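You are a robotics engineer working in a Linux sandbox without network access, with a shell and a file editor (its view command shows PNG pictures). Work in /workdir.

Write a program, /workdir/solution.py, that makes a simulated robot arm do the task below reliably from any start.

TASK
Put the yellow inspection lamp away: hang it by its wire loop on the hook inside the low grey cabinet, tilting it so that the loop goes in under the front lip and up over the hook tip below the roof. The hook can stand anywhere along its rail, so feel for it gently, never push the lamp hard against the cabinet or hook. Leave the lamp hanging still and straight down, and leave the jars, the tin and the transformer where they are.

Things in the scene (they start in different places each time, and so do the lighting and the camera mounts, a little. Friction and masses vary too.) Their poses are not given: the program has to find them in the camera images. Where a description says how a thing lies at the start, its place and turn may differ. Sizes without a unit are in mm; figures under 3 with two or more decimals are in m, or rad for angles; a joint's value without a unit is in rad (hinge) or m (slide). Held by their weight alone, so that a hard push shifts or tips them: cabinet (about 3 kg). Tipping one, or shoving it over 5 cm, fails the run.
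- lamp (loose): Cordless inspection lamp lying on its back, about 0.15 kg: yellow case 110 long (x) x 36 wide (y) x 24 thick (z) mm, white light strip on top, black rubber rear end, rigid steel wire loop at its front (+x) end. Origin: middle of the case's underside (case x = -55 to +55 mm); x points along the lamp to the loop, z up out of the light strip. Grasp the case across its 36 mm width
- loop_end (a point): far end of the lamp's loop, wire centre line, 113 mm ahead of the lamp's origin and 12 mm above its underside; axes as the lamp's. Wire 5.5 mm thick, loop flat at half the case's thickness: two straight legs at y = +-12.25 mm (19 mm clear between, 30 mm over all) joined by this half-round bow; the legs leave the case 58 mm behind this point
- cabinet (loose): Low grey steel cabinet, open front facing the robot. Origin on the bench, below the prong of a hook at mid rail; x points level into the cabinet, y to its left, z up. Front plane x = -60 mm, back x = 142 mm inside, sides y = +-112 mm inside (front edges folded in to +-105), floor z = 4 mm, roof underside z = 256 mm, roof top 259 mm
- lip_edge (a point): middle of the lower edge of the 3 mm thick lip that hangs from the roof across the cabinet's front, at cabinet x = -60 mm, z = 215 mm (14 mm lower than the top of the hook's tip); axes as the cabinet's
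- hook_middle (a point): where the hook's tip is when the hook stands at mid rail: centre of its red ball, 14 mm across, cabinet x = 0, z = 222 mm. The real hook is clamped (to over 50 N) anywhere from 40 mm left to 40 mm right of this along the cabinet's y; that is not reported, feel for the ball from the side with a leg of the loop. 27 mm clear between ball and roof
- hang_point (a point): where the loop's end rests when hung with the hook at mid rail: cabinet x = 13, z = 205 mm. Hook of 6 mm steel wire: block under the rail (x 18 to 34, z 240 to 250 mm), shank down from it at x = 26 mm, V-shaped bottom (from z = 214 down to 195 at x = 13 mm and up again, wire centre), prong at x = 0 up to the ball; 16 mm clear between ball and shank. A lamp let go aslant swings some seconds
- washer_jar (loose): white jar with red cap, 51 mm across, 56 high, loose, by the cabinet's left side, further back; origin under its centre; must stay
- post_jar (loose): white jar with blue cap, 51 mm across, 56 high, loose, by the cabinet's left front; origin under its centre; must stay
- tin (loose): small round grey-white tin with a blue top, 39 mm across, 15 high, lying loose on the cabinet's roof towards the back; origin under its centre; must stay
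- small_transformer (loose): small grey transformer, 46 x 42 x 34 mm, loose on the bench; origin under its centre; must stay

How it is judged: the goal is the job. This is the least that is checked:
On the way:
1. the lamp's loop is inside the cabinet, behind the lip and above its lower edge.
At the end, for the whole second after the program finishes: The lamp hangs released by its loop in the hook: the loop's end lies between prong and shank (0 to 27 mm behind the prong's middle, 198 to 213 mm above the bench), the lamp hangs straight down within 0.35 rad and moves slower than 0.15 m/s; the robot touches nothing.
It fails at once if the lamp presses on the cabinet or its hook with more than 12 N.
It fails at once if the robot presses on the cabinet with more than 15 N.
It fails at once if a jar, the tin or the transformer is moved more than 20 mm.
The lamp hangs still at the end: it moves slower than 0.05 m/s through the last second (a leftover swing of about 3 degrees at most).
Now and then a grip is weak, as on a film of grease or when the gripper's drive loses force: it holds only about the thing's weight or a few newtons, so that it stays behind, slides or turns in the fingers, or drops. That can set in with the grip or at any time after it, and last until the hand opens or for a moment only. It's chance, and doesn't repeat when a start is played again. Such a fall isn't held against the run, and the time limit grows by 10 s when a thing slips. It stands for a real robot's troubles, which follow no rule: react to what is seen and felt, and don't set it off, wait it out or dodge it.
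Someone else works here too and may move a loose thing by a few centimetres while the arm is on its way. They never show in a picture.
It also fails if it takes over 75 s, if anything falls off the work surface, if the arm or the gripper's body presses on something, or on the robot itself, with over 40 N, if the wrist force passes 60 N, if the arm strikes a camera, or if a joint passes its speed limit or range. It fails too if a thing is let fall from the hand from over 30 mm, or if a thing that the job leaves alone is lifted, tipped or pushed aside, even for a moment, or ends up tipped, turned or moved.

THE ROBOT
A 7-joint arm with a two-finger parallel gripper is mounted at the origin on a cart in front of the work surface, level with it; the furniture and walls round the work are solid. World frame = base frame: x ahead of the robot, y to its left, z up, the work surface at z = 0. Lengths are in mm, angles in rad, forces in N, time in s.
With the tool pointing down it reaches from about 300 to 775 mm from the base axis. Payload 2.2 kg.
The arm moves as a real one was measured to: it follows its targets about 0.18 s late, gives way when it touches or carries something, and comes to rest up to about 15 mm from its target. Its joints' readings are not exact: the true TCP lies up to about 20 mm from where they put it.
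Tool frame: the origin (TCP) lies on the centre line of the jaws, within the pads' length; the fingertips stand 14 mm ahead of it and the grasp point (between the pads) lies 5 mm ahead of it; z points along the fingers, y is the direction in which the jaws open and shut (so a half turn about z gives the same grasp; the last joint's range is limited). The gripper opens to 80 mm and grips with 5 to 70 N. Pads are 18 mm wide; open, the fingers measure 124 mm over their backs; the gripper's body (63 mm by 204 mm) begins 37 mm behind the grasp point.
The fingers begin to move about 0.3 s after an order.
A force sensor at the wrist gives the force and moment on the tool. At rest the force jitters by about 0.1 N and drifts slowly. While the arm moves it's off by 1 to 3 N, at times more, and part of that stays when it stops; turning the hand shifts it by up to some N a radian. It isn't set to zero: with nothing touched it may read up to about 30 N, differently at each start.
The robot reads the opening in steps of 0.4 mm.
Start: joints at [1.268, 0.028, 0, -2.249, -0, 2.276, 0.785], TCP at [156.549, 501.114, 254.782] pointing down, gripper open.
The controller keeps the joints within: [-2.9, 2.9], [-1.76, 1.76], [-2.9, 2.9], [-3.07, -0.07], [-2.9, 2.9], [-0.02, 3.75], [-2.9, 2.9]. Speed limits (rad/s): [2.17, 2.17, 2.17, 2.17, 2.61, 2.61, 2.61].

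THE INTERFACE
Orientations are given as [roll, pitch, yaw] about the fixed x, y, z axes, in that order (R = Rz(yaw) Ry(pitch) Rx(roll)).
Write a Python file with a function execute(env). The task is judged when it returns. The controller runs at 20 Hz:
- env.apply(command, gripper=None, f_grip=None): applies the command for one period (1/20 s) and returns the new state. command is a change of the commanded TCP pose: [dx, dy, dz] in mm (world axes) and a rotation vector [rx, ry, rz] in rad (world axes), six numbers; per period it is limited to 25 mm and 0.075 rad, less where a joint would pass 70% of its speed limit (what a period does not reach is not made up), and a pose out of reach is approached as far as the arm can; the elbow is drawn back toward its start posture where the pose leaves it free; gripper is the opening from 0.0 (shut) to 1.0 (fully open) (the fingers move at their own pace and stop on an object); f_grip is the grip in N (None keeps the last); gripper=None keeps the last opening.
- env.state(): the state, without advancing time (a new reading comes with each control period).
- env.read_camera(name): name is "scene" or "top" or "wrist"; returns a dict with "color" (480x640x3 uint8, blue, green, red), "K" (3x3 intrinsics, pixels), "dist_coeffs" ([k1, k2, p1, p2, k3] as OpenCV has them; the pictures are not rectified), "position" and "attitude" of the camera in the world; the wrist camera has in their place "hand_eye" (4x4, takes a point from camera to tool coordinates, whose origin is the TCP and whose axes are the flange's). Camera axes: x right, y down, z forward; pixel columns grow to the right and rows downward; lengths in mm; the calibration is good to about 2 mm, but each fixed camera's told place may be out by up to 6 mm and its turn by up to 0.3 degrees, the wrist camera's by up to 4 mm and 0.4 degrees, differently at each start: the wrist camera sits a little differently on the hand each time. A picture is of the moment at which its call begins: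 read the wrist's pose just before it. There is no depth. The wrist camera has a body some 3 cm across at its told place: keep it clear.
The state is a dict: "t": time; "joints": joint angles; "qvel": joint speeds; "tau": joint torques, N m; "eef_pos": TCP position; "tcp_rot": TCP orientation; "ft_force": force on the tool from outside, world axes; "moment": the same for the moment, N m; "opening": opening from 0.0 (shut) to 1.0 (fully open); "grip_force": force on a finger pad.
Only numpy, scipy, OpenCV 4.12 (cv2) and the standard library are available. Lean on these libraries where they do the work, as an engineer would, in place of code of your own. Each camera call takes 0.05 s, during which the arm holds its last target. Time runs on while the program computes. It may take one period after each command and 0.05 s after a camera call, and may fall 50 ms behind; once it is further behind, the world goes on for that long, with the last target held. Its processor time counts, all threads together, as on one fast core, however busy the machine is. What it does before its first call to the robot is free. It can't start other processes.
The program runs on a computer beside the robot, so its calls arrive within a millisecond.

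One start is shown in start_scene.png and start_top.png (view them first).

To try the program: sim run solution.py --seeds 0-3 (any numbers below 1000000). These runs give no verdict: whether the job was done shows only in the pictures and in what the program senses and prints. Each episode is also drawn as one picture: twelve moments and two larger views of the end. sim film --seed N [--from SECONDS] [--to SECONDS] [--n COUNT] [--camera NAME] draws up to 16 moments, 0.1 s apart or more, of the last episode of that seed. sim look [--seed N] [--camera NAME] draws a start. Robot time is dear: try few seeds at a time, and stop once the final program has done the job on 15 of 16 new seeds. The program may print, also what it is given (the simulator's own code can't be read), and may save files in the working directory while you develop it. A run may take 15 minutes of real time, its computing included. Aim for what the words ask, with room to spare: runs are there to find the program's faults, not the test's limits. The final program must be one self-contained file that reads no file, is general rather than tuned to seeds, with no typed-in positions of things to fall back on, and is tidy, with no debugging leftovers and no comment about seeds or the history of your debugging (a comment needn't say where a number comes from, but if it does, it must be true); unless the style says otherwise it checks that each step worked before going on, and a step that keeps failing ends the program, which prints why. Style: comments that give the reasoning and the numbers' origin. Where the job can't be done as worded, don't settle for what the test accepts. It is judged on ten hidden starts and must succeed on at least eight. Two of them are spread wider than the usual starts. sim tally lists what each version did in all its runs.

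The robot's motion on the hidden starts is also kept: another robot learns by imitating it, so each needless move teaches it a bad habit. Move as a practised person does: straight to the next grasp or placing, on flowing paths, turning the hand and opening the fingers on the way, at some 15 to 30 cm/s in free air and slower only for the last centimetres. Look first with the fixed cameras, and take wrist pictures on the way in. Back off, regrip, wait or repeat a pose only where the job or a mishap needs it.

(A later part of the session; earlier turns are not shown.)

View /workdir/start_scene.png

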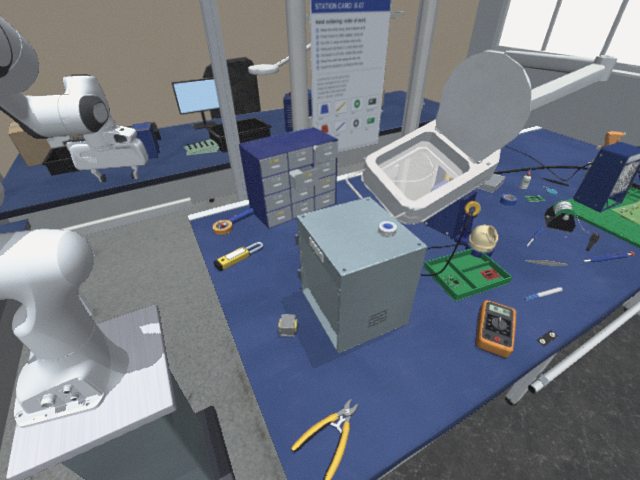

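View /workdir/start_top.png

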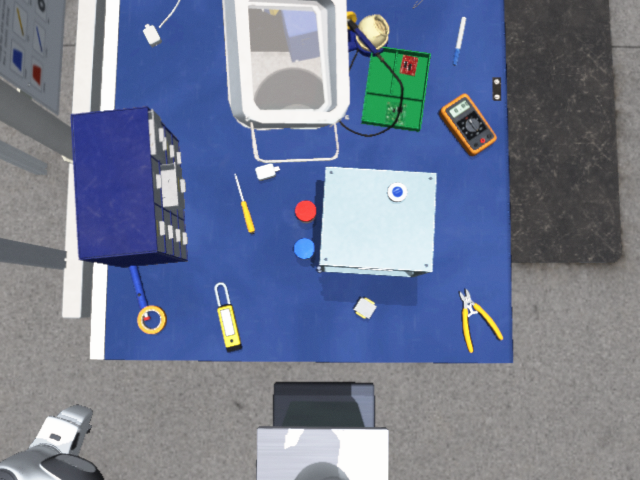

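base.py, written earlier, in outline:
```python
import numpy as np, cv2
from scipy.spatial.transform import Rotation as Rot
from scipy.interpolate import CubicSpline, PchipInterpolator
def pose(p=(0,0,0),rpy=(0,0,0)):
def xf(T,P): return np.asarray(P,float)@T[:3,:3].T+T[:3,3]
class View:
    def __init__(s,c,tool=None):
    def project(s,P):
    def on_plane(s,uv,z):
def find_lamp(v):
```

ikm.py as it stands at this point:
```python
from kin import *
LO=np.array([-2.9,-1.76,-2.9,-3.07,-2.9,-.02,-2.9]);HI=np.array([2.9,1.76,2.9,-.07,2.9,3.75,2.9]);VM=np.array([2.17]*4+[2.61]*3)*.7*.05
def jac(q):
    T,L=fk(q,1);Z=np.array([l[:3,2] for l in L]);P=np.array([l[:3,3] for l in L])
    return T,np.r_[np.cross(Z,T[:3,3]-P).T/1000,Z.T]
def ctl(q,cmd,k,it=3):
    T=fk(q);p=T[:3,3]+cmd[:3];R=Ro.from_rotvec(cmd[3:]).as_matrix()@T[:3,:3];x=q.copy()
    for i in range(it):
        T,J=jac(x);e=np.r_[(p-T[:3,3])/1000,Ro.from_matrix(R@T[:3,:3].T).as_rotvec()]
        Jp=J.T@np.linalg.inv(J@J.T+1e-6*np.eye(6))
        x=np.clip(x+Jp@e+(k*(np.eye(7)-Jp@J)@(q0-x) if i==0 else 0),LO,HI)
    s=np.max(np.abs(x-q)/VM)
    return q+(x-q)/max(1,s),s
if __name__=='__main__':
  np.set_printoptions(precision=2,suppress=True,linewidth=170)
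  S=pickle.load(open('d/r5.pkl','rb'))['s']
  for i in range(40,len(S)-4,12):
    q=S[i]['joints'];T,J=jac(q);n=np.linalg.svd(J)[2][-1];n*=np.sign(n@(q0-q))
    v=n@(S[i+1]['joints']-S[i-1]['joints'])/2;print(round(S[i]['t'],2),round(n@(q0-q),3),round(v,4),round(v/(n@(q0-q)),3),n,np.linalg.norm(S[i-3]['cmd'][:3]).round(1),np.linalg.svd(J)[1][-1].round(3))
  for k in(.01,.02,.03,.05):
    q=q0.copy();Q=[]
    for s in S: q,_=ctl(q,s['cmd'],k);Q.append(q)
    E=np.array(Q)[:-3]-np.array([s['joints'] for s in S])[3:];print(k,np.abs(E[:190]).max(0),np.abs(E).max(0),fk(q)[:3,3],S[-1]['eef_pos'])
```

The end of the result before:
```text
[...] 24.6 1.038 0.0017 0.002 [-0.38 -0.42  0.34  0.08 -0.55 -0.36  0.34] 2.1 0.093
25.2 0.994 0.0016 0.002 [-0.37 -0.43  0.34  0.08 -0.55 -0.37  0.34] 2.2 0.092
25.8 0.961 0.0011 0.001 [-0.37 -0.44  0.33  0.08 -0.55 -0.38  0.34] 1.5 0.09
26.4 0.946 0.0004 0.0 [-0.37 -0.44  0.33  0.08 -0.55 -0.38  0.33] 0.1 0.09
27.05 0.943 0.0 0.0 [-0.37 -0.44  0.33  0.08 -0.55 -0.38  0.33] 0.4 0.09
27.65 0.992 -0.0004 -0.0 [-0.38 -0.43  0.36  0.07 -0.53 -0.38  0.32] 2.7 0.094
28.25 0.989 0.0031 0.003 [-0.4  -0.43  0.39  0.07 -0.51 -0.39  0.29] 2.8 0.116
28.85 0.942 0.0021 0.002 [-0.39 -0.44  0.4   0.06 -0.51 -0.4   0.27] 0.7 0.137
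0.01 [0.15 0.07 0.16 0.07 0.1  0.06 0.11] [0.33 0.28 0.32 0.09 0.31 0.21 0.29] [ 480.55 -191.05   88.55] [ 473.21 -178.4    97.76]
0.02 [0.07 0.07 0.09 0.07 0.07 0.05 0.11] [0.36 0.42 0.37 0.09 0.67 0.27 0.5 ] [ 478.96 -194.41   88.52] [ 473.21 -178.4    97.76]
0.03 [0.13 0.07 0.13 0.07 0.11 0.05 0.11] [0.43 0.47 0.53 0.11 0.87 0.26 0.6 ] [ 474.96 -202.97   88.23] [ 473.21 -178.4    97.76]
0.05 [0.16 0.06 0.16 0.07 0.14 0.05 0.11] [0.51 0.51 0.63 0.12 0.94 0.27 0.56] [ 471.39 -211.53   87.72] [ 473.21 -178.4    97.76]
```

```bash
cd /workdir; sed -i 's/@(q0-x) if/@((q0-x)*WN) if/; s/^def jac/WN=np.array([0,1,1,1,1,1,0.])\ndef jac/; s/(q0-q)/((q0-q)*WN)/g; s/for k in(.01,.02,.03,.05)/for k in(.02,.025,.03,.04,.05)/' ikm.py; python3 ikm.py | cut -c1-190 | awk 'NR%3==0||NR>45'
```

```text
3.5 0.319 0.0094 0.03 [-0.62 -0.07  0.68 -0.02 -0.32  0.08  0.21] 0.0 0.181
5.4 0.16 0.0056 0.035 [-0.6  -0.01  0.62 -0.02 -0.42  0.09  0.28] 0.0 0.192
7.25 0.091 0.0018 0.02 [-0.59  0.01  0.58 -0.02 -0.46  0.08  0.31] 0.0 0.196
9.1 0.032 0.0002 0.008 [-0.63  0.02  0.65 -0.01 -0.34  0.06  0.24] 7.7 0.196
10.95 0.013 0.0003 0.025 [-0.7  -0.    0.68 -0.   -0.18  0.01  0.13] 9.7 0.226
12.75 0.393 0.0019 0.005 [-0.29  0.01  0.12 -0.06 -0.74  0.01  0.59] 0.0 0.013
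14.7 0.937 0.0128 0.014 [-0.6  -0.09  0.49  0.03 -0.5  -0.04  0.37] 0.0 0.022
16.55 0.445 0.0035 0.008 [-0.46 -0.33  0.38  0.04 -0.58 -0.14  0.42] 0.2 0.043
18.5 0.429 0.0056 0.013 [-0.47 -0.28  0.41  0.08 -0.56 -0.23  0.39] 0.0 0.064
20.35 0.254 0.005 0.02 [-0.43 -0.36  0.38  0.08 -0.56 -0.3   0.37] 1.6 0.074
22.15 0.16 0.0013 0.008 [-0.4  -0.4   0.36  0.08 -0.55 -0.34  0.35] 1.0 0.09
24.0 0.107 0.001 0.01 [-0.39 -0.41  0.35  0.08 -0.55 -0.36  0.34] 1.4 0.094
25.8 0.03 0.0011 0.036 [-0.37 -0.44  0.33  0.08 -0.55 -0.38  0.34] 1.5 0.09
27.65 0.09 -0.0004 -0.005 [-0.38 -0.43  0.36  0.07 -0.53 -0.38  0.32] 2.7 0.094
0.02 [0.07 0.06 0.07 0.07 0.05 0.05 0.11] [1.99 0.99 2.09 0.2  1.27 0.29 0.65] [ 482.18 -190.75   86.01] [ 473.21 -178.4    97.76]
0.025 [0.03 0.06 0.04 0.07 0.04 0.05 0.11] [2.02 0.99 2.11 0.2  1.24 0.29 0.67] [ 482.06 -190.9    86.03] [ 473.21 -178.4    97.76]
0.03 [0.02 0.06 0.01 0.07 0.04 0.04 0.11] [2.02 0.99 2.12 0.2  1.24 0.29 0.68] [ 481.99 -190.99   86.04] [ 473.21 -178.4    97.76]
0.04 [0.06 0.06 0.06 0.06 0.04 0.04 0.11] [2.03 0.99 2.13 0.2  1.25 0.3  0.69] [ 481.93 -191.06   86.05] [ 473.21 -178.4    97.76]
0.05 [0.1  0.05 0.1  0.06 0.07 0.04 0.11] [2.03 0.99 2.13 0.2  1.25 0.3  0.7 ] [ 481.91 -191.08   86.05] [ 473.21 -178.4    97.76]
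```

```bash
cd /workdir; cat > fit.py <<'E'
from ikm import *
import itertools, multiprocessing as mp
S=pickle.load(open('d/r5.pkl','rb'))['s'];QM=np.array([s['joints'] for s in S])
def ctl2(q,cmd,k,it,lam,mode):
    T=fk(q);p=T[:3,3]+cmd[:3];R=Ro.from_rotvec(cmd[3:]).as_matrix()@T[:3,:3];x=q.copy()
    for i in range(it):
        T,J=jac(x);e=np.r_[(p-T[:3,3])/1000,Ro.from_matrix(R@T[:3,:3].T).as_rotvec()]
        Jp=J.T@np.linalg.inv(J@J.T+lam**2*np.eye(6))
        W=[WN,np.array([0,0,1,0,0,0,0]),np.array([0,0,1,0,1,0,0]),np.array([0,1,1,1,0,0,0])][mode%4]
        nz=k*(np.eye(7)-np.linalg.pinv(J)@J)@((q0-x)*W) if i==0 else 0*x
        if mode>=4: nz=nz/max(1,np.abs(nz).max()/[0,.005,.0075,.01,.015][mode//4])
        x=np.clip(x+Jp@e+nz,LO,HI)
    s=np.max(np.abs(x-q)/VM)
    return q+(x-q)/max(1,s)
def f(a):
    q=q0.copy();Q=[]
    for s in S: q=ctl2(q,s['cmd'],*a);Q.append(q)
    E=np.array(Q)[:-2]-QM[2:];return np.sqrt((E**2).mean()),a,np.sqrt((E[:190]**2).mean()),np.abs(E).max(0),fk(q)[:3,3],np.array(Q)
if __name__=='__main__':
    np.set_printoptions(precision=2,suppress=True,linewidth=170)
    R=mp.Pool(4).map(f,list(itertools.product([.03,.05],[2,4],[.001,.01,.03,.05],[0,2,8,12,14])))
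    R.sort(key=lambda r:r[0])
    for r in R[:12]:print(*r[:5])
    for i in range(210,560,10): print(S[i]['t'],QM[i+2],R[0][5][i])
E
OMP_NUM_THREADS=1 python3 fit.py
```

```text
0.7701641617648677 (0.03, 4, 0.03, 8) 0.0389487937433396 [2.03 0.93 2.11 0.13 1.36 0.33 0.95] [ 473.24 -197.35  102.84]
0.7818214962030098 (0.03, 4, 0.03, 12) 0.03897552652524739 [2.03 0.92 2.12 0.13 1.33 0.33 0.92] [ 472.91 -197.19  103.44]
0.7831398690781797 (0.05, 4, 0.03, 8) 0.048936351728776833 [2.05 0.93 2.13 0.13 1.31 0.33 0.88] [ 474.04 -196.9   102.49]
0.7838768976463674 (0.03, 4, 0.03, 14) 0.03902890594241919 [2.05 0.92 2.13 0.13 1.33 0.33 0.93] [ 472.54 -197.24  103.72]
0.7933132453674431 (0.03, 4, 0.03, 0) 0.03897552652524739 [2.04 0.92 2.12 0.13 1.32 0.33 0.91] [ 472.74 -197.09  103.79]
0.7962086685552705 (0.03, 4, 0.03, 2) 0.03902890594241919 [2.05 0.92 2.13 0.13 1.31 0.33 0.91] [ 472.27 -197.1   104.23]
0.7967031636285583 (0.05, 4, 0.03, 12) 0.05500453652189038 [2.05 0.93 2.13 0.13 1.27 0.33 0.85] [ 473.67 -196.68  103.25]
0.7999054782754292 (0.05, 4, 0.03, 14) 0.05210464084693474 [2.07 0.93 2.14 0.13 1.26 0.32 0.84] [ 473.7  -196.45  103.33]
0.8133216122070429 (0.03, 2, 0.03, 8) 0.038925784450035014 [2.08 0.91 2.14 0.16 1.47 0.39 1.08] [ 466.42 -211.06  108.74]
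0.8205384060478851 (0.05, 4, 0.03, 0) 0.0554876000371348 [2.05 0.92 2.13 0.13 1.26 0.32 0.83] [ 473.24 -196.44  104.07]
0.8232777351345227 (0.05, 4, 0.03, 2) 0.05210464084693474 [2.06 0.92 2.14 0.13 1.24 0.32 0.82] [ 473.2  -196.16  104.27]
0.82365390535842 (0.03, 4, 0.05, 8) 0.03895227364717263 [2.1  0.9  2.15 0.16 1.48 0.4  1.08] [ 466.3  -213.73  112.03]
11.05 [ 0.01  0.08 -0.04 -2.56  0.04  2.71 -2.11] [-0.01  0.   -0.06 -2.66  0.01  2.8  -2.17]
11.55 [ 0.03 -0.   -0.21 -2.77  0.31  3.11 -2.58] [ 0.13 -0.05 -0.28 -2.8   0.48  3.16 -2.78]
12.05 [ 0.7  -0.03 -0.88 -2.79  0.49  3.22 -2.82] [ 0.79 -0.17 -1.01 -2.85  0.59  3.31 -2.89]
12.55 [ 0.93 -0.08 -1.18 -2.83  0.4   3.28 -2.82] [ 0.84 -0.2  -1.12 -2.87  0.47  3.35 -2.84]
13.2 [ 0.94 -0.08 -1.19 -2.83  0.37  3.28 -2.82] [ 0.81 -0.18 -1.11 -2.87  0.4   3.33 -2.77]
13.7 [ 1.21 -0.08 -1.49 -2.83  0.32  3.18 -2.78] [ 0.84 -0.09 -1.14 -2.82  0.36  3.19 -2.71]
14.2 [ 1.74 -0.07 -2.09 -2.78 -0.13  3.08 -2.43] [ 0.87  0.02 -1.13 -2.76  0.48  3.03 -2.77]
14.7 [ 1.76 -0.08 -2.15 -2.76 -0.34  3.02 -2.24] [ 0.79  0.04 -1.05 -2.75  0.47  3.01 -2.76]
15.25 [ 1.67 -0.1  -2.08 -2.75 -0.42  3.   -2.18] [ 0.72  0.03 -1.01 -2.75  0.36  2.99 -2.67]
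15.75 [ 1.53 -0.12 -1.92 -2.7  -0.42  2.82 -2.18] [ 0.66  0.   -1.   -2.71  0.07  2.82 -2.44]
16.25 [ 1.49 -0.17 -1.86 -2.64 -0.42  2.63 -2.18] [ 0.58  0.01 -0.93 -2.65  0.01  2.64 -2.39]
16.75 [ 1.48 -0.2  -1.85 -2.62 -0.43  2.56 -2.17] [ 0.51  0.01 -0.85 -2.64  0.    2.61 -2.38]
17.4 [ 1.47 -0.22 -1.84 -2.61 -0.47  2.57 -2.14] [ 0.43  0.03 -0.78 -2.65  0.03  2.66 -2.41]
17.9 [ 1.58 -0.27 -2.02 -2.63 -0.7   2.75 -1.99] [ 0.32  0.11 -0.61 -2.69  0.33  2.9  -2.64]
18.4 [ 1.64 -0.31 -2.1  -2.63 -0.85  2.81 -1.87] [ 0.21  0.12 -0.48 -2.7   0.42  2.96 -2.71]
18.95 [ 1.62 -0.33 -2.1  -2.63 -0.9   2.81 -1.83] [ 0.13  0.12 -0.41 -2.7   0.38  2.96 -2.68]
19.45 [ 1.58 -0.35 -2.07 -2.63 -0.94  2.8  -1.82] [ 0.05  0.12 -0.35 -2.7   0.36  2.96 -2.68]
19.95 [ 1.53 -0.37 -2.06 -2.62 -0.97  2.78 -1.82] [-0.04  0.12 -0.3  -2.69  0.35  2.96 -2.71]
20.45 [ 1.49 -0.4  -2.05 -2.6  -0.99  2.76 -1.82] [-0.12  0.13 -0.25 -2.67  0.35  2.95 -2.75]
20.95 [ 1.45 -0.42 -2.04 -2.59 -1.01  2.75 -1.84] [-0.2   0.14 -0.21 -2.66  0.35  2.94 -2.79]
21.45 [ 1.42 -0.44 -2.04 -2.57 -1.01  2.73 -1.88] [-0.28  0.15 -0.17 -2.64  0.35  2.93 -2.82]
21.95 [ 1.39 -0.46 -2.04 -2.56 -1.02  2.72 -1.91] [-0.34  0.15 -0.14 -2.62  0.35  2.92 -2.84]
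22.45 [ 1.38 -0.47 -2.04 -2.55 -1.02  2.71 -1.92] [-0.39  0.16 -0.11 -2.62  0.34  2.92 -2.85]
22.95 [ 1.37 -0.48 -2.03 -2.55 -1.02  2.7  -1.92] [-0.42  0.16 -0.09 -2.62  0.32  2.92 -2.84]
23.5 [ 1.37 -0.48 -2.03 -2.55 -1.03  2.7  -1.92] [-0.44  0.16 -0.06 -2.62  0.31  2.92 -2.83]
24.0 [ 1.37 -0.49 -2.02 -2.55 -1.03  2.7  -1.92] [-0.44  0.15 -0.04 -2.64  0.28  2.93 -2.79]
24.5 [ 1.39 -0.49 -2.01 -2.55 -1.04  2.7  -1.9 ] [-0.42  0.13 -0.02 -2.66  0.25  2.95 -2.72]
25.0 [ 1.42 -0.49 -2.   -2.57 -1.05  2.7  -1.84] [-0.39  0.12 -0.01 -2.68  0.22  2.96 -2.64]
25.5 [ 1.46 -0.49 -1.99 -2.58 -1.06  2.7  -1.79] [-0.36  0.11  0.01 -2.7   0.19  2.97 -2.57]
26.0 [ 1.48 -0.49 -1.98 -2.58 -1.07  2.7  -1.75] [-0.34  0.1   0.01 -2.71  0.16  2.98 -2.52]
26.5 [ 1.48 -0.49 -1.98 -2.58 -1.08  2.7  -1.74] [-0.34  0.1   0.02 -2.71  0.16  2.98 -2.52]
27.05 [ 1.48 -0.49 -1.98 -2.58 -1.08  2.7  -1.74] [-0.35  0.11  0.02 -2.7   0.16  2.97 -2.52]
27.55 [ 1.51 -0.49 -2.   -2.55 -1.08  2.69 -1.74] [-0.37  0.16  0.02 -2.63  0.15  2.96 -2.53]
28.05 [ 1.56 -0.54 -2.05 -2.48 -1.09  2.64 -1.74] [-0.39  0.23  0.02 -2.54  0.14  2.93 -2.54]
28.55 [ 1.6  -0.61 -2.08 -2.39 -1.1   2.59 -1.74] [-0.41  0.28  0.02 -2.47  0.13  2.91 -2.55]
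```

```bash
cd /workdir; cat > fit.py <<'E'
from ikm import *
import itertools, multiprocessing as mp
S=pickle.load(open('d/r5.pkl','rb'))['s'][:400];QM=np.array([s['joints'] for s in S])
def ctl2(q,cmd,it,lam,mode,marg,k=.03):
    T=fk(q);p=T[:3,3]+cmd[:3];R=Ro.from_rotvec(cmd[3:]).as_matrix()@T[:3,:3];x=q.copy()
    for i in range(it):
        T,J=jac(x);e=np.r_[(p-T[:3,3])/1000,Ro.from_matrix(R@T[:3,:3].T).as_rotvec()]
        Jp=J.T@np.linalg.inv(J@J.T+lam**2*np.eye(6))
        W=[WN,np.array([0,0,1,0,0,0,0])][mode%2]
        nz=k*(np.eye(7)-(Jp if mode&2 else np.linalg.pinv(J))@J)@((q0-x)*W)*((1/it) if mode&4 else i==0)
        x=np.clip(x+Jp@e+nz,LO+marg,HI-marg)
    s=np.max(np.abs(x-q)/VM)
    return q+(x-q)/max(1,s)
def f(a):
    q=q0.copy();Q=[]
    for s in S: q=ctl2(q,s['cmd'],*a);Q.append(q)
    E=np.array(Q)[:-4]-QM[4:];return np.sqrt((E**2).mean()).round(3),a,np.sqrt((E[:190]**2).mean()).round(4),np.sqrt((E[190:250]**2).mean()).round(4),np.abs(E).max(0),fk(q)[:3,3],np.array(Q)
if __name__=='__main__':
    np.set_printoptions(precision=2,suppress=True,linewidth=170)
    R=mp.Pool(4).map(f,list(itertools.product([3,8],[.003,.01,.03,.05],[0,2,4,6],[0,.05])))
    R.sort(key=lambda r:r[3])
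    for r in R[:14]:print(*r[:6])
    print(min(r[0] for r in R))
    for i in range(220,290,3): print(round(S[i]['t'],2),QM[i+4],R[0][6][i],S[i+4]['eef_pos']-fk(R[0][6][i])[:3,3])
E
OMP_NUM_THREADS=1 python3 fit.py
```

```text
0.089 (8, 0.03, 0, 0.05) 0.0183 0.0386 [0.39 0.1  0.44 0.05 0.33 0.06 0.17] [ 401.69 -189.51  112.52]
0.089 (8, 0.03, 4, 0.05) 0.0181 0.0388 [0.4  0.1  0.44 0.05 0.33 0.06 0.17] [ 401.65 -189.52  112.54]
0.498 (8, 0.03, 2, 0.05) 0.0182 0.039 [1.69 0.54 1.88 0.07 1.25 0.17 0.88] [ 403.08 -189.78  111.21]
0.489 (8, 0.03, 4, 0) 0.0181 0.0431 [1.68 0.53 1.86 0.07 1.25 0.16 0.87] [ 403.2  -188.9   112.48]
0.487 (8, 0.03, 0, 0) 0.0183 0.0437 [1.68 0.53 1.86 0.07 1.25 0.16 0.87] [ 402.99 -188.82  112.84]
0.508 (8, 0.03, 2, 0) 0.0182 0.044 [1.71 0.55 1.89 0.06 1.25 0.17 0.87] [ 405.14 -189.77  109.4 ]
0.044 (8, 0.01, 6, 0.05) 0.0181 0.0444 [0.08 0.06 0.06 0.05 0.17 0.04 0.18] [ 412.29 -182.19  105.2 ]
0.525 (8, 0.03, 6, 0) 0.0185 0.0448 [1.73 0.55 1.91 0.07 1.25 0.17 0.91] [ 405.18 -191.76  110.41]
0.518 (8, 0.03, 6, 0.05) 0.0185 0.0448 [1.72 0.54 1.9  0.07 1.25 0.18 0.92] [ 404.   -192.22  111.01]
0.051 (8, 0.01, 4, 0.05) 0.0181 0.0483 [0.09 0.07 0.05 0.05 0.2  0.04 0.21] [ 413.56 -181.85  103.3 ]
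0.051 (8, 0.01, 2, 0.05) 0.0183 0.0488 [0.09 0.07 0.05 0.05 0.2  0.04 0.21] [ 413.55 -181.81  103.34]
0.051 (8, 0.01, 0, 0.05) 0.0183 0.0489 [0.09 0.07 0.05 0.05 0.2  0.04 0.2 ] [ 413.56 -181.8   103.37]
0.519 (8, 0.05, 0, 0) 0.0182 0.0598 [1.75 0.53 1.91 0.09 1.33 0.21 1.04] [ 398.48 -202.1   115.53]
0.52 (8, 0.05, 4, 0) 0.0181 0.0602 [1.75 0.53 1.91 0.09 1.33 0.21 1.04] [ 398.44 -202.11  115.54]
0.044
11.55 [ 0.14 -0.   -0.31 -2.77  0.42  3.14 -2.7 ] [ 0.14 -0.04 -0.29 -2.8   0.48  3.16 -2.76] [ 4.94 -5.23 -8.47]
11.7 [ 0.35 -0.01 -0.52 -2.78  0.49  3.16 -2.78] [ 0.37 -0.06 -0.51 -2.8   0.59  3.19 -2.83] [ 6.76 -2.63 -9.08]
11.85 [ 0.56 -0.02 -0.74 -2.78  0.49  3.19 -2.81] [ 0.58 -0.08 -0.74 -2.81  0.59  3.22 -2.84] [ 8.62 -1.78 -8.51]
12.0 [ 0.76 -0.04 -0.95 -2.8   0.48  3.23 -2.82] [ 0.77 -0.12 -0.97 -2.83  0.54  3.26 -2.84] [ 9.36 -2.26 -6.88]
12.15 [ 0.88 -0.06 -1.1  -2.81  0.44  3.26 -2.82] [ 0.89 -0.15 -1.13 -2.85  0.45  3.31 -2.83] [ 8.38 -0.31 -6.87]
12.3 [ 0.92 -0.08 -1.16 -2.82  0.41  3.28 -2.82] [ 0.91 -0.16 -1.18 -2.86  0.41  3.33 -2.81] [ 5.45  1.51 -8.72]
12.45 [ 0.93 -0.08 -1.18 -2.83  0.4   3.28 -2.82] [ 0.9  -0.16 -1.17 -2.86  0.38  3.33 -2.79] [ 4.16  2.58 -9.64]
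12.6 [ 0.94 -0.08 -1.18 -2.83  0.39  3.28 -2.82] [ 0.89 -0.16 -1.17 -2.86  0.36  3.33 -2.77] [ 4.11  3.04 -9.85]
12.75 [ 0.94 -0.08 -1.18 -2.83  0.38  3.28 -2.82] [ 0.89 -0.16 -1.17 -2.86  0.34  3.33 -2.75] [ 4.16  3.12 -9.92]
13.05 [ 0.94 -0.08 -1.19 -2.83  0.37  3.28 -2.82] [ 0.88 -0.16 -1.17 -2.86  0.32  3.33 -2.74] [ 3.93  2.78 -9.52]
13.2 [ 0.95 -0.08 -1.2  -2.83  0.36  3.27 -2.81] [ 0.88 -0.14 -1.18 -2.86  0.3   3.31 -2.72] [ 2.97  3.27 -8.48]
13.35 [ 0.99 -0.08 -1.25 -2.83  0.35  3.24 -2.8 ] [ 0.9  -0.12 -1.19 -2.85  0.28  3.27 -2.7 ] [ 0.12  5.39 -8.84]
13.5 [ 1.1  -0.08 -1.36 -2.83  0.33  3.21 -2.79] [ 0.94 -0.1  -1.24 -2.83  0.28  3.23 -2.68] [ -4.17   7.59 -10.77]
13.65 [ 1.27 -0.07 -1.55 -2.82  0.3   3.17 -2.76] [ 1.03 -0.07 -1.32 -2.82  0.28  3.19 -2.67] [ -5.7    8.24 -11.52]
13.8 [ 1.47 -0.07 -1.77 -2.81  0.19  3.15 -2.68] [ 1.15 -0.05 -1.44 -2.8   0.3   3.13 -2.68] [ -3.55   8.56 -10.18]
13.95 [ 1.64 -0.07 -1.97 -2.8   0.02  3.11 -2.54] [ 1.27 -0.03 -1.56 -2.79  0.27  3.08 -2.65] [-0.82  8.38 -9.77]
14.1 [ 1.74 -0.07 -2.09 -2.78 -0.13  3.08 -2.43] [ 1.34 -0.03 -1.65 -2.78  0.16  3.04 -2.56] [ 0.29  7.1  -9.48]
14.25 [ 1.77 -0.07 -2.14 -2.77 -0.23  3.05 -2.34] [ 1.4  -0.04 -1.74 -2.77  0.04  3.02 -2.47] [ 0.34  5.94 -8.54]
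14.4 [ 1.77 -0.07 -2.15 -2.77 -0.29  3.03 -2.29] [ 1.43 -0.06 -1.78 -2.77 -0.04  3.   -2.41] [ 0.61  6.41 -8.01]
14.55 [ 1.76 -0.08 -2.15 -2.76 -0.33  3.03 -2.25] [ 1.41 -0.06 -1.78 -2.77 -0.08  3.   -2.38] [ 0.72  7.33 -8.7 ]
14.7 [ 1.75 -0.09 -2.14 -2.76 -0.37  3.02 -2.23] [ 1.4  -0.07 -1.77 -2.77 -0.1   3.   -2.37] [ 0.31  6.51 -9.33]
14.85 [ 1.72 -0.09 -2.13 -2.76 -0.4   3.02 -2.2 ] [ 1.39 -0.07 -1.76 -2.77 -0.12  3.   -2.35] [ 0.18  5.99 -9.87]
15.05 [ 1.7  -0.1  -2.11 -2.75 -0.42  3.01 -2.19] [ 1.38 -0.07 -1.76 -2.77 -0.13  3.   -2.34] [ -0.08   6.19 -10.32]
15.2 [ 1.66 -0.1  -2.07 -2.75 -0.42  2.99 -2.18] [ 1.36 -0.07 -1.73 -2.76 -0.13  2.98 -2.34] [ -0.53   6.61 -10.97]
```

```bash
cd /workdir; cat > bat.py <<'E'
from ikm import *
from base import pose,inv
import sys
np.set_printoptions(precision=2,suppress=True,linewidth=190)
EE=pose((0,0,205.4),(0,0,-np.pi/4))
def bj(q):
    N=len(q);T=np.tile(np.eye(4),(N,1,1));Z=[];P=[]
    for j,(a,d,p) in enumerate(DH):
        c,s,ca,sa=np.cos(q[:,j]),np.sin(q[:,j]),np.cos(p),np.sin(p);A=np.zeros((N,4,4))
        A[:,0,0]=c;A[:,0,1]=-s;A[:,0,3]=a;A[:,1,0]=s*ca;A[:,1,1]=c*ca;A[:,1,2]=-sa;A[:,1,3]=-d*sa;A[:,2,0]=s*sa;A[:,2,1]=c*sa;A[:,2,2]=ca;A[:,2,3]=d*ca;A[:,3,3]=1
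        T=T@A;Z.append(T[:,:3,2]);P.append(T[:,:3,3])
    T=T@EE;Z=np.stack(Z,1);P=np.stack(P,1)
    return T,np.concatenate([np.cross(Z,T[:,None,:3,3]-P)/1000,Z],2).transpose(0,2,1),P
def err(G,T): return np.c_[(G[:,:3,3]-T[:,:3,3])/1000,Ro.from_matrix(G[:,:3,:3]@T[:,:3,:3].transpose(0,2,1)).as_rotvec()]
def bstep(q,G):
    x=q.copy();T=bj(x)[0];e=err(G,T)
    e[:,:3]/=np.maximum(1,np.linalg.norm(e[:,:3],axis=1,keepdims=True)/.025);e[:,3:]/=np.maximum(1,np.linalg.norm(e[:,3:],axis=1,keepdims=True)/.075)
    G=T.copy();G[:,:3,3]+=e[:,:3]*1000;G[:,:3,:3]=Ro.from_rotvec(e[:,3:]).as_matrix()@T[:,:3,:3]
    for i in range(8):
        T,J,_=bj(x);Jt=J.transpose(0,2,1);Jp=Jt@np.linalg.inv(J@Jt+1e-4*np.eye(6))
        x=np.clip(x+(Jp@err(G,T)[...,None]+.03/8*(np.eye(7)-Jp@J)@((q0-x)*WN)[...,None])[...,0],LO+.05,HI-.05)
    s=np.max(np.abs(x-q)/VM,1,keepdims=True);return q+(x-q)/np.maximum(1,s),s[:,0]
def run(W,desc,show=()):
    N=len(W[0][1]);q=np.tile(q0,(N,1));A=bj(q)[0];bad=np.zeros(N,bool)
    for nm,B,d in W:
        B=np.array(B);e=err(B,A);n=int(d*20);E=np.zeros(N);SM=np.zeros(N)
        for i in range(1,n+1):
            u=i/n;G=A.copy();G[:,:3,3]+=e[:,:3]*1000*u;G[:,:3,:3]=Ro.from_rotvec(e[:,3:]*u).as_matrix()@A[:,:3,:3]
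            q,s=bstep(q,G);T,J,P=bj(q);r=err(G,T);r=np.linalg.norm(r[:,:3],axis=1)*1000+150*np.linalg.norm(r[:,3:],axis=1);E=np.maximum(E,r);SM=np.maximum(SM,s)
        A=B;sg=np.linalg.svd(J)[1][:,-1];lim=(q<LO+.055)|(q>HI-.055)
        print(f'{nm:8} err>1:{(E>1).sum():3} max {E.max():5.1f} end {r.max():5.1f} spd {np.median(SM):.2f} {SM.max():.2f} sig {sg.min():.3f} {np.median(sg):.3f} lim',lim.sum(0),'wz',P[:,5,2].min().round(),'wr',np.hypot(*P[:,5,:2].T).min().round(),'ez',P[:,3,2].min().round())
        if nm in show:
            for i in np.r_[0:8,np.argsort(-E)[:5]]: print('     ',desc[i],q[i],E[i].round(1),P[i,3].round(),P[i,5].round())
rg=np.random.default_rng(0);N=100
D=np.c_[rg.uniform(500,690,N),rg.uniform(-320,-50,N),rg.uniform(-.33,.15,N),rg.uniform(-40,40,N)]
LA=[pose((rg.uniform(400,560),rg.uniform(100,300),0),(0,0,rg.uniform(-.9,.9))) for i in range(N)]
CA=[pose((*d[:2],0),(0,0,d[2])) for d in D]
def grip(al,flip): return pose((-42,0,14),(0,np.radians(al-90),0))@pose(rpy=(np.pi,0,np.pi*flip))@pose((0,0,-5))
def at(G,x,y,z,th,yaw=0):
    y=np.broadcast_to(y,N);yaw=np.broadcast_to(yaw,N)
    return [C@pose((x,y[i],z),(0,-np.radians(th),yaw[i]))@pose((-113,0,-12))@G for i,C in enumerate(CA)]
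H=D[:,3]
if __name__=='__main__':
  G=grip(122,1)
  run([('pre',[pose((0,0,80))@L@G for L in LA],3),('grasp',[L@G for L in LA],2),('lift',[pose((0,0,80))@L@G for L in LA],.5),('entry',at(G,-80,70,195,30),2.5),('in',at(G,14,70,232,40),1.5),('feel',at(G,14,H+22,232,40),3),('over',at(G,14,H,240,42),2),('seat',at(G,14,H,206,45),1.5),('rel',at(G,13,H,205,55),1.5),('out',at(G,-30,H,205,55),3)],D,['rel'])
  G=grip(90,0)
  dl=np.arctan2(D[:,1]+70,D[:,0]-200)-D[:,2]
  for off in(.5,.9):
   run([('pre',[pose((0,0,80))@L@G for L in LA],3),('grasp',[L@G for L in LA],2),('lift',[pose((0,0,80))@L@G for L in LA],.5),('via',at(G,-90,170,230,35,np.maximum(dl+off,0)),2),('via2',at(G,-90,120,220,55,np.maximum(dl+off,0)),1.5),('entry',at(G,-70,70,195,55),1.5),('in',at(G,14,70,232,55),1.5),('feel',at(G,14,H+22,232,55),3),('over',at(G,14,H,240,55),2),('seat',at(G,14,H,206,58),1.5),('rel',at(G,13,H,205,68),1.5),('out',at(G,-30,H,205,68),3)],D,['feel','rel'])
E
OMP_NUM_THREADS=1 python3 bat.py
```

```text
pre      err>1:  0 max   0.0 end   0.0 spd 0.65 0.82 sig 0.150 0.195 lim [0 0 0 0 0 0 0] wz 308.0 wr 388.0 ez 517.0
grasp    err>1:  0 max   0.0 end   0.0 spd 0.07 0.14 sig 0.145 0.192 lim [0 0 0 0 0 0 0] wz 230.0 wr 394.0 ez 474.0
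lift     err>1:  0 max   0.0 end   0.0 spd 0.24 0.32 sig 0.150 0.196 lim [0 0 0 0 0 0 0] wz 307.0 wr 385.0 ez 517.0
entry    err>1: 11 max  23.5 end  23.5 spd 0.26 1.13 sig 0.108 0.190 lim [ 0  0  0  1  0  0 12] wz 332.0 wr 218.0 ez 616.0
in       err>1: 16 max  39.2 end  36.3 spd 0.11 1.59 sig 0.018 0.203 lim [ 0  0  0  0  0  0 18] wz 330.0 wr 287.0 ez 585.0
feel     err>1:  9 max  36.4 end  12.5 spd 0.04 1.01 sig 0.046 0.203 lim [ 0  0  0  0  0  0 26] wz 330.0 wr 294.0 ez 575.0
over     err>1: 12 max  12.3 end   9.4 spd 0.03 0.47 sig 0.043 0.194 lim [ 0  0  0  0  0  0 34] wz 330.0 wr 286.0 ez 566.0
seat     err>1:  8 max  21.1 end   0.7 spd 0.06 1.05 sig 0.055 0.172 lim [ 0  0  0  0  0  0 43] wz 283.0 wr 287.0 ez 545.0
rel      err>1:  0 max   0.7 end   0.6 spd 0.10 0.43 sig 0.070 0.148 lim [ 0  0  0  0  0  0 38] wz 238.0 wr 274.0 ez 518.0
      [ 621.02 -190.4    -0.18   31.74] [-0.36  0.46  0.1  -2.38  0.07  3.24 -2.53] 0.0 [203. -67. 580.] [ 393. -102.  239.]
      [ 551.26 -257.26   -0.24    6.67] [-0.77  0.41  0.32 -2.5   0.21  3.29 -2.82] 0.0 [ 161. -119.  591.] [ 337. -157.  242.]
      [ 507.78 -103.49   -0.01  -36.78] [-0.92  0.33  0.54 -2.75  0.02  3.4  -2.8 ] 0.2 [ 136. -109.  609.] [ 275. -101.  242.]
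      [503.14 -70.65  -0.24  16.92] [ 0.44  0.3  -0.54 -2.8  -0.25  3.47 -1.91] 0.0 [164.  30. 614.] [272. -36. 242.]
      [ 654.52 -248.14   -0.05    5.52] [-0.7   0.57  0.3  -2.18  0.07  3.09 -2.85] 0.2 [ 197. -134.  557.] [ 426. -189.  243.]
      [ 673.42 -174.49   -0.04   26.08] [-0.41  0.54  0.18 -2.22  0.14  3.14 -2.73] 0.0 [218. -79. 563.] [ 441. -107.  241.]
      [ 615.26 -200.46    0.13    2.57] [-0.96  0.54  0.51 -2.33 -0.19  3.12 -2.85] 0.4 [ 161. -160.  568.] [ 380. -187.  243.]
      [638.6  -68.63  -0.3   25.06] [ 0.25  0.47 -0.29 -2.36 -0.17  3.21 -1.88] 0.0 [214.  30. 578.] [412. -16. 242.]
      [ 666.53 -298.77    0.15    7.2 ] [-1.11  0.75  0.59 -1.99 -0.38  2.9  -2.85] 0.7 [ 159. -217.  518.] [ 431. -284.  243.]
      [ 509.88 -303.94    0.05  -20.88] [-1.53  0.58  0.72 -2.39 -0.5   3.07 -2.85] 0.7 [  63. -222.  564.] [ 278. -294.  243.]
      [ 506.38 -315.68    0.02   -4.86] [-1.49  0.55  0.69 -2.43 -0.45  3.11 -2.85] 0.6 [  69. -214.  570.] [ 275. -283.  243.]
      [ 543.16 -308.37   -0.02  -20.29] [-1.34  0.57  0.61 -2.33 -0.34  3.09 -2.85] 0.5 [  99. -209.  564.] [ 313. -283.  243.]
      [ 600.57 -281.86    0.11   35.6 ] [-1.12  0.57  0.57 -2.31 -0.29  3.09 -2.85] 0.5 [ 139. -186.  562.] [ 363. -230.  243.]
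out      err>1:  0 max   0.6 end   0.6 spd 0.03 0.15 sig 0.071 0.127 lim [ 0  0  0  0  0  0 32] wz 238.0 wr 229.0 ez 531.0
pre      err>1:  0 max   0.0 end   0.0 spd 0.21 0.27 sig 0.124 0.197 lim [0 0 0 0 0 0 0] wz 304.0 wr 309.0 ez 581.0
grasp    err>1:  0 max   0.0 end   0.0 spd 0.08 0.09 sig 0.156 0.215 lim [0 0 0 0 0 0 0] wz 224.0 wr 310.0 ez 538.0
lift     err>1:  0 max   0.0 end   0.0 spd 0.30 0.38 sig 0.157 0.214 lim [0 0 0 0 0 0 0] wz 304.0 wr 309.0 ez 582.0
via      err>1: 81 max 205.4 end 205.4 spd 3.63 16.94 sig 0.009 0.066 lim [ 0  0  0 11  0 15  0] wz 265.0 wr 209.0 ez 587.0
via2     err>1: 77 max 258.4 end 157.8 spd 0.55 13.31 sig 0.071 0.164 lim [ 0  0  0  3 18 56  0] wz 167.0 wr 180.0 ez 334.0
entry    err>1: 82 max 144.7 end 140.1 spd 0.33 2.67 sig 0.116 0.180 lim [ 0  4  0  0 25 54  0] wz 124.0 wr 167.0 ez 224.0
in       err>1: 77 max 137.5 end  91.0 spd 0.20 1.10 sig 0.130 0.183 lim [ 0  0  0  0  9 55  1] wz 161.0 wr 260.0 ez 259.0
feel     err>1: 66 max  91.3 end  75.8 spd 0.11 0.66 sig 0.100 0.186 lim [ 0  0  0  0  5 51  1] wz 158.0 wr 242.0 ez 306.0
      [ 621.02 -190.4    -0.18   31.74] [-1.47  0.87  1.1  -2.31 -2.84  2.58  2.85] 0.1 [ 101. -257.  507.] [ 395. -174.  261.]
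      [ 551.26 -257.26   -0.24    6.67] [ 0.17  0.34 -0.56 -2.44  2.77  2.54 -1.97] 6.1 [176. -15. 608.] [ 370. -149.  294.]
      [ 507.78 -103.49   -0.01  -36.78] [ 1.05 -1.32 -1.97 -2.64 -2.85  2.63  2.11] 9.0 [ -91. -310.  380.] [ 246. -202.  209.]
      [503.14 -70.65  -0.24  16.92] [ 0.94  0.47 -0.76 -2.87  0.21  3.7   1.2 ] 84.7 [161. 125. 588.] [241.  20. 218.]
      [ 654.52 -248.14   -0.05    5.52] [-1.22  0.88  0.79 -2.34 -0.11  3.7   0.07] 39.0 [ 153. -243.  489.] [ 372. -151.  176.]
      [ 673.42 -174.49   -0.04   26.08] [-0.78  0.7   0.53 -2.36 -0.08  3.7   0.39] 47.1 [ 212. -152.  529.] [386. -90. 182.]
      [ 615.26 -200.46    0.13    2.57] [-1.47  0.97  0.95 -2.49 -0.18  3.7  -0.17] 32.7 [  97. -279.  472.] [ 327. -141.  185.]
      [638.6  -68.63  -0.3   25.06] [ 0.96  0.85 -0.86 -2.46  0.09  3.7   1.54] 39.1 [208. 188. 500.] [365.  11. 187.]
      [ 525.67 -101.38   -0.09    0.97] [ 1.8  -0.67 -2.11 -2.82  0.1   3.7   0.09] 91.3 [ 121. -207.  555.] [258. -43. 226.]
      [503.14 -70.65  -0.24  16.92] [ 0.94  0.47 -0.76 -2.87  0.21  3.7   1.2 ] 84.7 [161. 125. 588.] [241.  20. 218.]
      [ 533.37 -181.56   -0.14  -29.81] [ 1.49 -0.9  -2.07 -2.73  0.04  3.7  -0.2 ] 75.7 [  50. -276.  499.] [ 266. -113.  215.]
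      [ 523.61 -203.82   -0.27   -1.24] [-0.57  0.37  0.17 -2.75 -0.1   3.7   0.71] 74.1 [168. -92. 597.] [ 262. -108.  216.]
      [569.37 -82.05  -0.13  38.04] [ 0.48  0.45 -0.42 -2.69  0.11  3.7   1.  ] 71.0 [197.  65. 586.] [299.   8. 211.]
over     err>1: 53 max  75.7 end  71.8 spd 0.04 0.13 sig 0.096 0.183 lim [ 0  0  0  0  4 47  1] wz 164.0 wr 236.0 ez 312.0
seat     err>1: 62 max  84.6 end  84.6 spd 0.08 0.30 sig 0.129 0.201 lim [ 0  4  0  0 12 52  0] wz 113.0 wr 247.0 ez 246.0
rel      err>1: 84 max 104.5 end 104.5 spd 0.17 0.44 sig 0.145 0.211 lim [ 0 21  0  0 28 54  0] wz 71.0 wr 262.0 ez 245.0
      [ 621.02 -190.4    -0.18   31.74] [-1.77  1.71  1.18 -2.21 -2.85  2.46  2.21] 47.7 [  15. -317.  258.] [ 374. -205.  144.]
      [ 551.26 -257.26   -0.24    6.67] [-0.28  0.5  -0.2  -2.39  2.85  2.18 -2.18] 0.4 [210. -78. 571.] [ 353. -186.  221.]
      [ 507.78 -103.49   -0.01  -36.78] [ 0.95 -1.71 -2.14 -2.47 -2.85  2.64  1.8 ] 49.2 [-121. -290.  245.] [ 244. -218.  119.]
      [503.14 -70.65  -0.24  16.92] [ 1.28  1.13 -0.93 -2.73  0.21  3.7   1.84] 92.7 [152. 274. 424.] [262.   1. 164.]
      [ 654.52 -248.14   -0.05    5.52] [-1.46  1.45  1.02 -2.15 -0.22  3.7  -0.43] 37.2 [ 104. -310.  327.] [ 402. -159.  120.]
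      [ 673.42 -174.49   -0.04   26.08] [-1.14  1.15  0.84 -2.18 -0.2   3.7  -0.03] 62.5 [ 186. -257.  410.] [ 412. -106.  127.]
      [ 615.26 -200.46    0.13    2.57] [-1.59  1.48  1.   -2.3  -0.35  3.7  -0.49] 14.0 [  64. -320.  318.] [ 354. -147.  117.]
      [638.6  -68.63  -0.3   25.06] [ 1.09  1.31 -0.97 -2.33  0.21  3.7   1.89] 58.6 [207. 250. 370.] [384.  -8. 133.]
      [569.37 -82.05  -0.13  38.04] [ 0.48  0.64 -0.45 -2.55  0.11  3.7   1.08] 104.5 [238.  83. 541.] [328.  -9. 170.]
      [ 523.61 -203.82   -0.27   -1.24] [-1.25  0.77  0.69 -2.59 -0.17  3.7   0.26] 100.3 [ 132. -235.  517.] [ 282. -139.  167.]
      [ 622.97 -168.2    -0.3   -33.12] [-0.42  0.68  0.09 -2.35 -0.03  3.7   0.73] 93.4 [ 243. -101.  526.] [ 368. -124.  155.]
      [503.14 -70.65  -0.24  16.92] [ 1.28  1.13 -0.93 -2.73  0.21  3.7   1.84] 92.7 [152. 274. 424.] [262.   1. 164.]
      [610.26 -56.36  -0.22 -19.51] [ 0.68  0.83 -0.66 -2.45  0.15  3.7   1.31] 91.8 [247. 134. 499.] [355. -23. 155.]
out      err>1: 84 max 106.7 end 105.9 spd 0.12 0.43 sig 0.122 0.214 lim [ 0 26  0  0 24 53  0] wz 62.0 wr 214.0 ez 236.0
pre      err>1:  0 max   0.0 end   0.0 spd 0.21 0.27 sig 0.124 0.197 lim [0 0 0 0 0 0 0] wz 304.0 wr 309.0 ez 581.0
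grasp    err>1:  0 max   0.0 end   0.0 spd 0.08 0.09 sig 0.156 0.215 lim [0 0 0 0 0 0 0] wz 224.0 wr 310.0 ez 538.0
lift     err>1:  0 max   0.0 end   0.0 spd 0.30 0.38 sig 0.157 0.214 lim [0 0 0 0 0 0 0] wz 304.0 wr 309.0 ez 582.0
via      err>1: 73 max 277.6 end 277.6 spd 2.62 14.40 sig 0.021 0.111 lim [0 0 0 1 0 1 0] wz 261.0 wr 218.0 ez 572.0
via2     err>1: 29 max 276.5 end   0.1 spd 0.30 9.74 sig 0.073 0.189 lim [0 0 0 0 0 3 0] wz 148.0 wr 232.0 ez 424.0
entry    err>1: 64 max 116.4 end 116.4 spd 0.45 1.19 sig 0.147 0.193 lim [ 0  0  0  0 43 22  0] wz 119.0 wr 220.0 ez 288.0
in       err>1: 64 max 113.4 end  92.9 spd 0.21 1.11 sig 0.148 0.182 lim [ 0  0  0  0 28 22  0] wz 159.0 wr 289.0 ez 266.0
feel     err>1: 45 max  94.2 end  81.8 spd 0.09 1.17 sig 0.110 0.186 lim [ 0  0  0  0  6 22  0] wz 159.0 wr 299.0 ez 323.0
      [ 621.02 -190.4    -0.18   31.74] [-0.43  0.53  0.19 -2.5  -0.03  3.7   0.67] 59.3 [214. -82. 566.] [349. -82. 197.]
      [ 551.26 -257.26   -0.24    6.67] [ 0.16  0.34 -0.55 -2.44  2.77  2.54 -1.98] 7.4 [176. -16. 608.] [ 370. -150.  294.]
      [ 507.78 -103.49   -0.01  -36.78] [-0.08  0.14 -0.23 -2.68  2.71  2.47 -2.16] 26.7 [121. -29. 635.] [308. -99. 298.]
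      [503.14 -70.65  -0.24  16.92] [ 0.54  0.13 -0.57 -2.7   2.85  2.51 -2.36] 94.2 [118.  19. 637.] [318.  -9. 300.]
      [ 654.52 -248.14   -0.05    5.52] [-0.14  0.48 -0.23 -2.13  2.5   2.63 -1.86] 0.0 [212. -49. 576.] [ 454. -168.  290.]
      [ 673.42 -174.49   -0.04   26.08] [ 0.22  0.49 -0.41 -2.15  2.72  2.65 -1.88] 0.0 [219.  15. 575.] [473. -78. 291.]
      [ 615.26 -200.46    0.13    2.57] [-0.32  0.37 -0.07 -2.3   2.31  2.54 -1.91] 0.0 [180. -65. 598.] [ 406. -165.  292.]
      [638.6  -68.63  -0.3   25.06] [ 0.96  0.85 -0.85 -2.46  0.09  3.7   1.54] 40.6 [208. 188. 501.] [365.  11. 187.]
      [503.14 -70.65  -0.24  16.92] [ 0.54  0.13 -0.57 -2.7   2.85  2.51 -2.36] 94.2 [118.  19. 637.] [318.  -9. 300.]
      [569.37 -82.05  -0.13  38.04] [ 0.39  0.43 -0.33 -2.69  0.12  3.7   0.95] 74.7 [197.  52. 588.] [299.   9. 211.]
      [592.31 -99.11  -0.24  23.14] [ 1.45  1.16 -1.2  -2.42  2.83  2.6  -0.86] 72.5 [114. 290. 432.] [385.  87. 232.]
      [ 520.04 -182.11   -0.33  -31.4 ] [ 1.19  0.9  -1.24 -2.64  2.85  2.39 -1.24] 67.7 [171. 217. 508.] [328. -43. 259.]
      [610.26 -56.36  -0.22 -19.51] [ 1.44  1.19 -1.2  -2.4   2.81  2.58 -0.83] 64.6 [116. 291. 424.] [390.  86. 230.]
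over     err>1: 25 max  81.4 end  71.1 spd 0.03 0.30 sig 0.093 0.185 lim [ 0  0  0  0  2 20  0] wz 166.0 wr 296.0 ez 346.0
seat     err>1: 39 max  82.1 end  82.1 spd 0.06 0.29 sig 0.123 0.205 lim [ 0  0  0  0 18 22  0] wz 115.0 wr 307.0 ez 285.0
rel      err>1: 53 max 104.6 end 104.6 spd 0.10 0.50 sig 0.145 0.216 lim [ 0  6  0  0 32 22  0] wz 71.0 wr 325.0 ez 247.0
      [ 621.02 -190.4    -0.18   31.74] [-0.76  0.76  0.44 -2.34 -0.11  3.7   0.47] 89.4 [ 222. -162.  509.] [ 373. -110.  150.]
      [ 551.26 -257.26   -0.24    6.67] [-0.28  0.5  -0.2  -2.39  2.85  2.18 -2.18] 0.3 [210. -78. 571.] [ 353. -186.  221.]
      [ 507.78 -103.49   -0.01  -36.78] [-0.37  0.39 -0.04 -2.62  2.71  2.06 -2.28] 0.0 [183. -75. 593.] [ 298. -132.  222.]
      [503.14 -70.65  -0.24  16.92] [ 1.37  0.96 -1.11 -2.63  2.85  2.33 -1.45] 81.1 [128. 259. 485.] [322.  43. 221.]
      [ 654.52 -248.14   -0.05    5.52] [-0.34  0.65 -0.1  -2.06  2.63  2.32 -2.08] 0.0 [240. -94. 534.] [ 446. -207.  219.]
      [ 673.42 -174.49   -0.04   26.08] [-0.01  0.65 -0.25 -2.11  2.85  2.31 -2.08] 1.0 [254. -22. 537.] [ 465. -116.  219.]
      [ 615.26 -200.46    0.13    2.57] [-0.5   0.58  0.03 -2.21  2.41  2.24 -2.12] 0.0 [ 214. -114.  552.] [ 404. -205.  220.]
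      [638.6  -68.63  -0.3   25.06] [ 1.09  1.31 -0.97 -2.33  0.21  3.7   1.89] 58.6 [207. 250. 370.] [384.  -8. 133.]
      [569.37 -82.05  -0.13  38.04] [ 0.47  0.64 -0.44 -2.55  0.11  3.7   1.07] 104.6 [238.  80. 542.] [328.  -9. 170.]
      [ 622.97 -168.2    -0.3   -33.12] [-0.42  0.68  0.09 -2.35 -0.03  3.7   0.72] 93.4 [ 243. -102.  526.] [ 368. -124.  155.]
      [ 621.02 -190.4    -0.18   31.74] [-0.76  0.76  0.44 -2.34 -0.11  3.7   0.47] 89.4 [ 222. -162.  509.] [ 373. -110.  150.]
      [ 608.59 -170.79   -0.24  -39.03] [-0.99  0.8   0.56 -2.38 -0.14  3.7   0.36] 89.1 [ 187. -207.  503.] [ 350. -142.  151.]
      [689.07 -61.23  -0.13 -11.78] [ 0.04  0.77 -0.13 -2.19  0.03  3.7   0.88] 83.1 [279.   1. 502.] [427. -42. 141.]
out      err>1: 53 max 106.9 end 106.1 spd 0.08 0.55 sig 0.121 0.220 lim [ 0  7  0  0 26 22  1] wz 62.0 wr 269.0 ez 243.0
```

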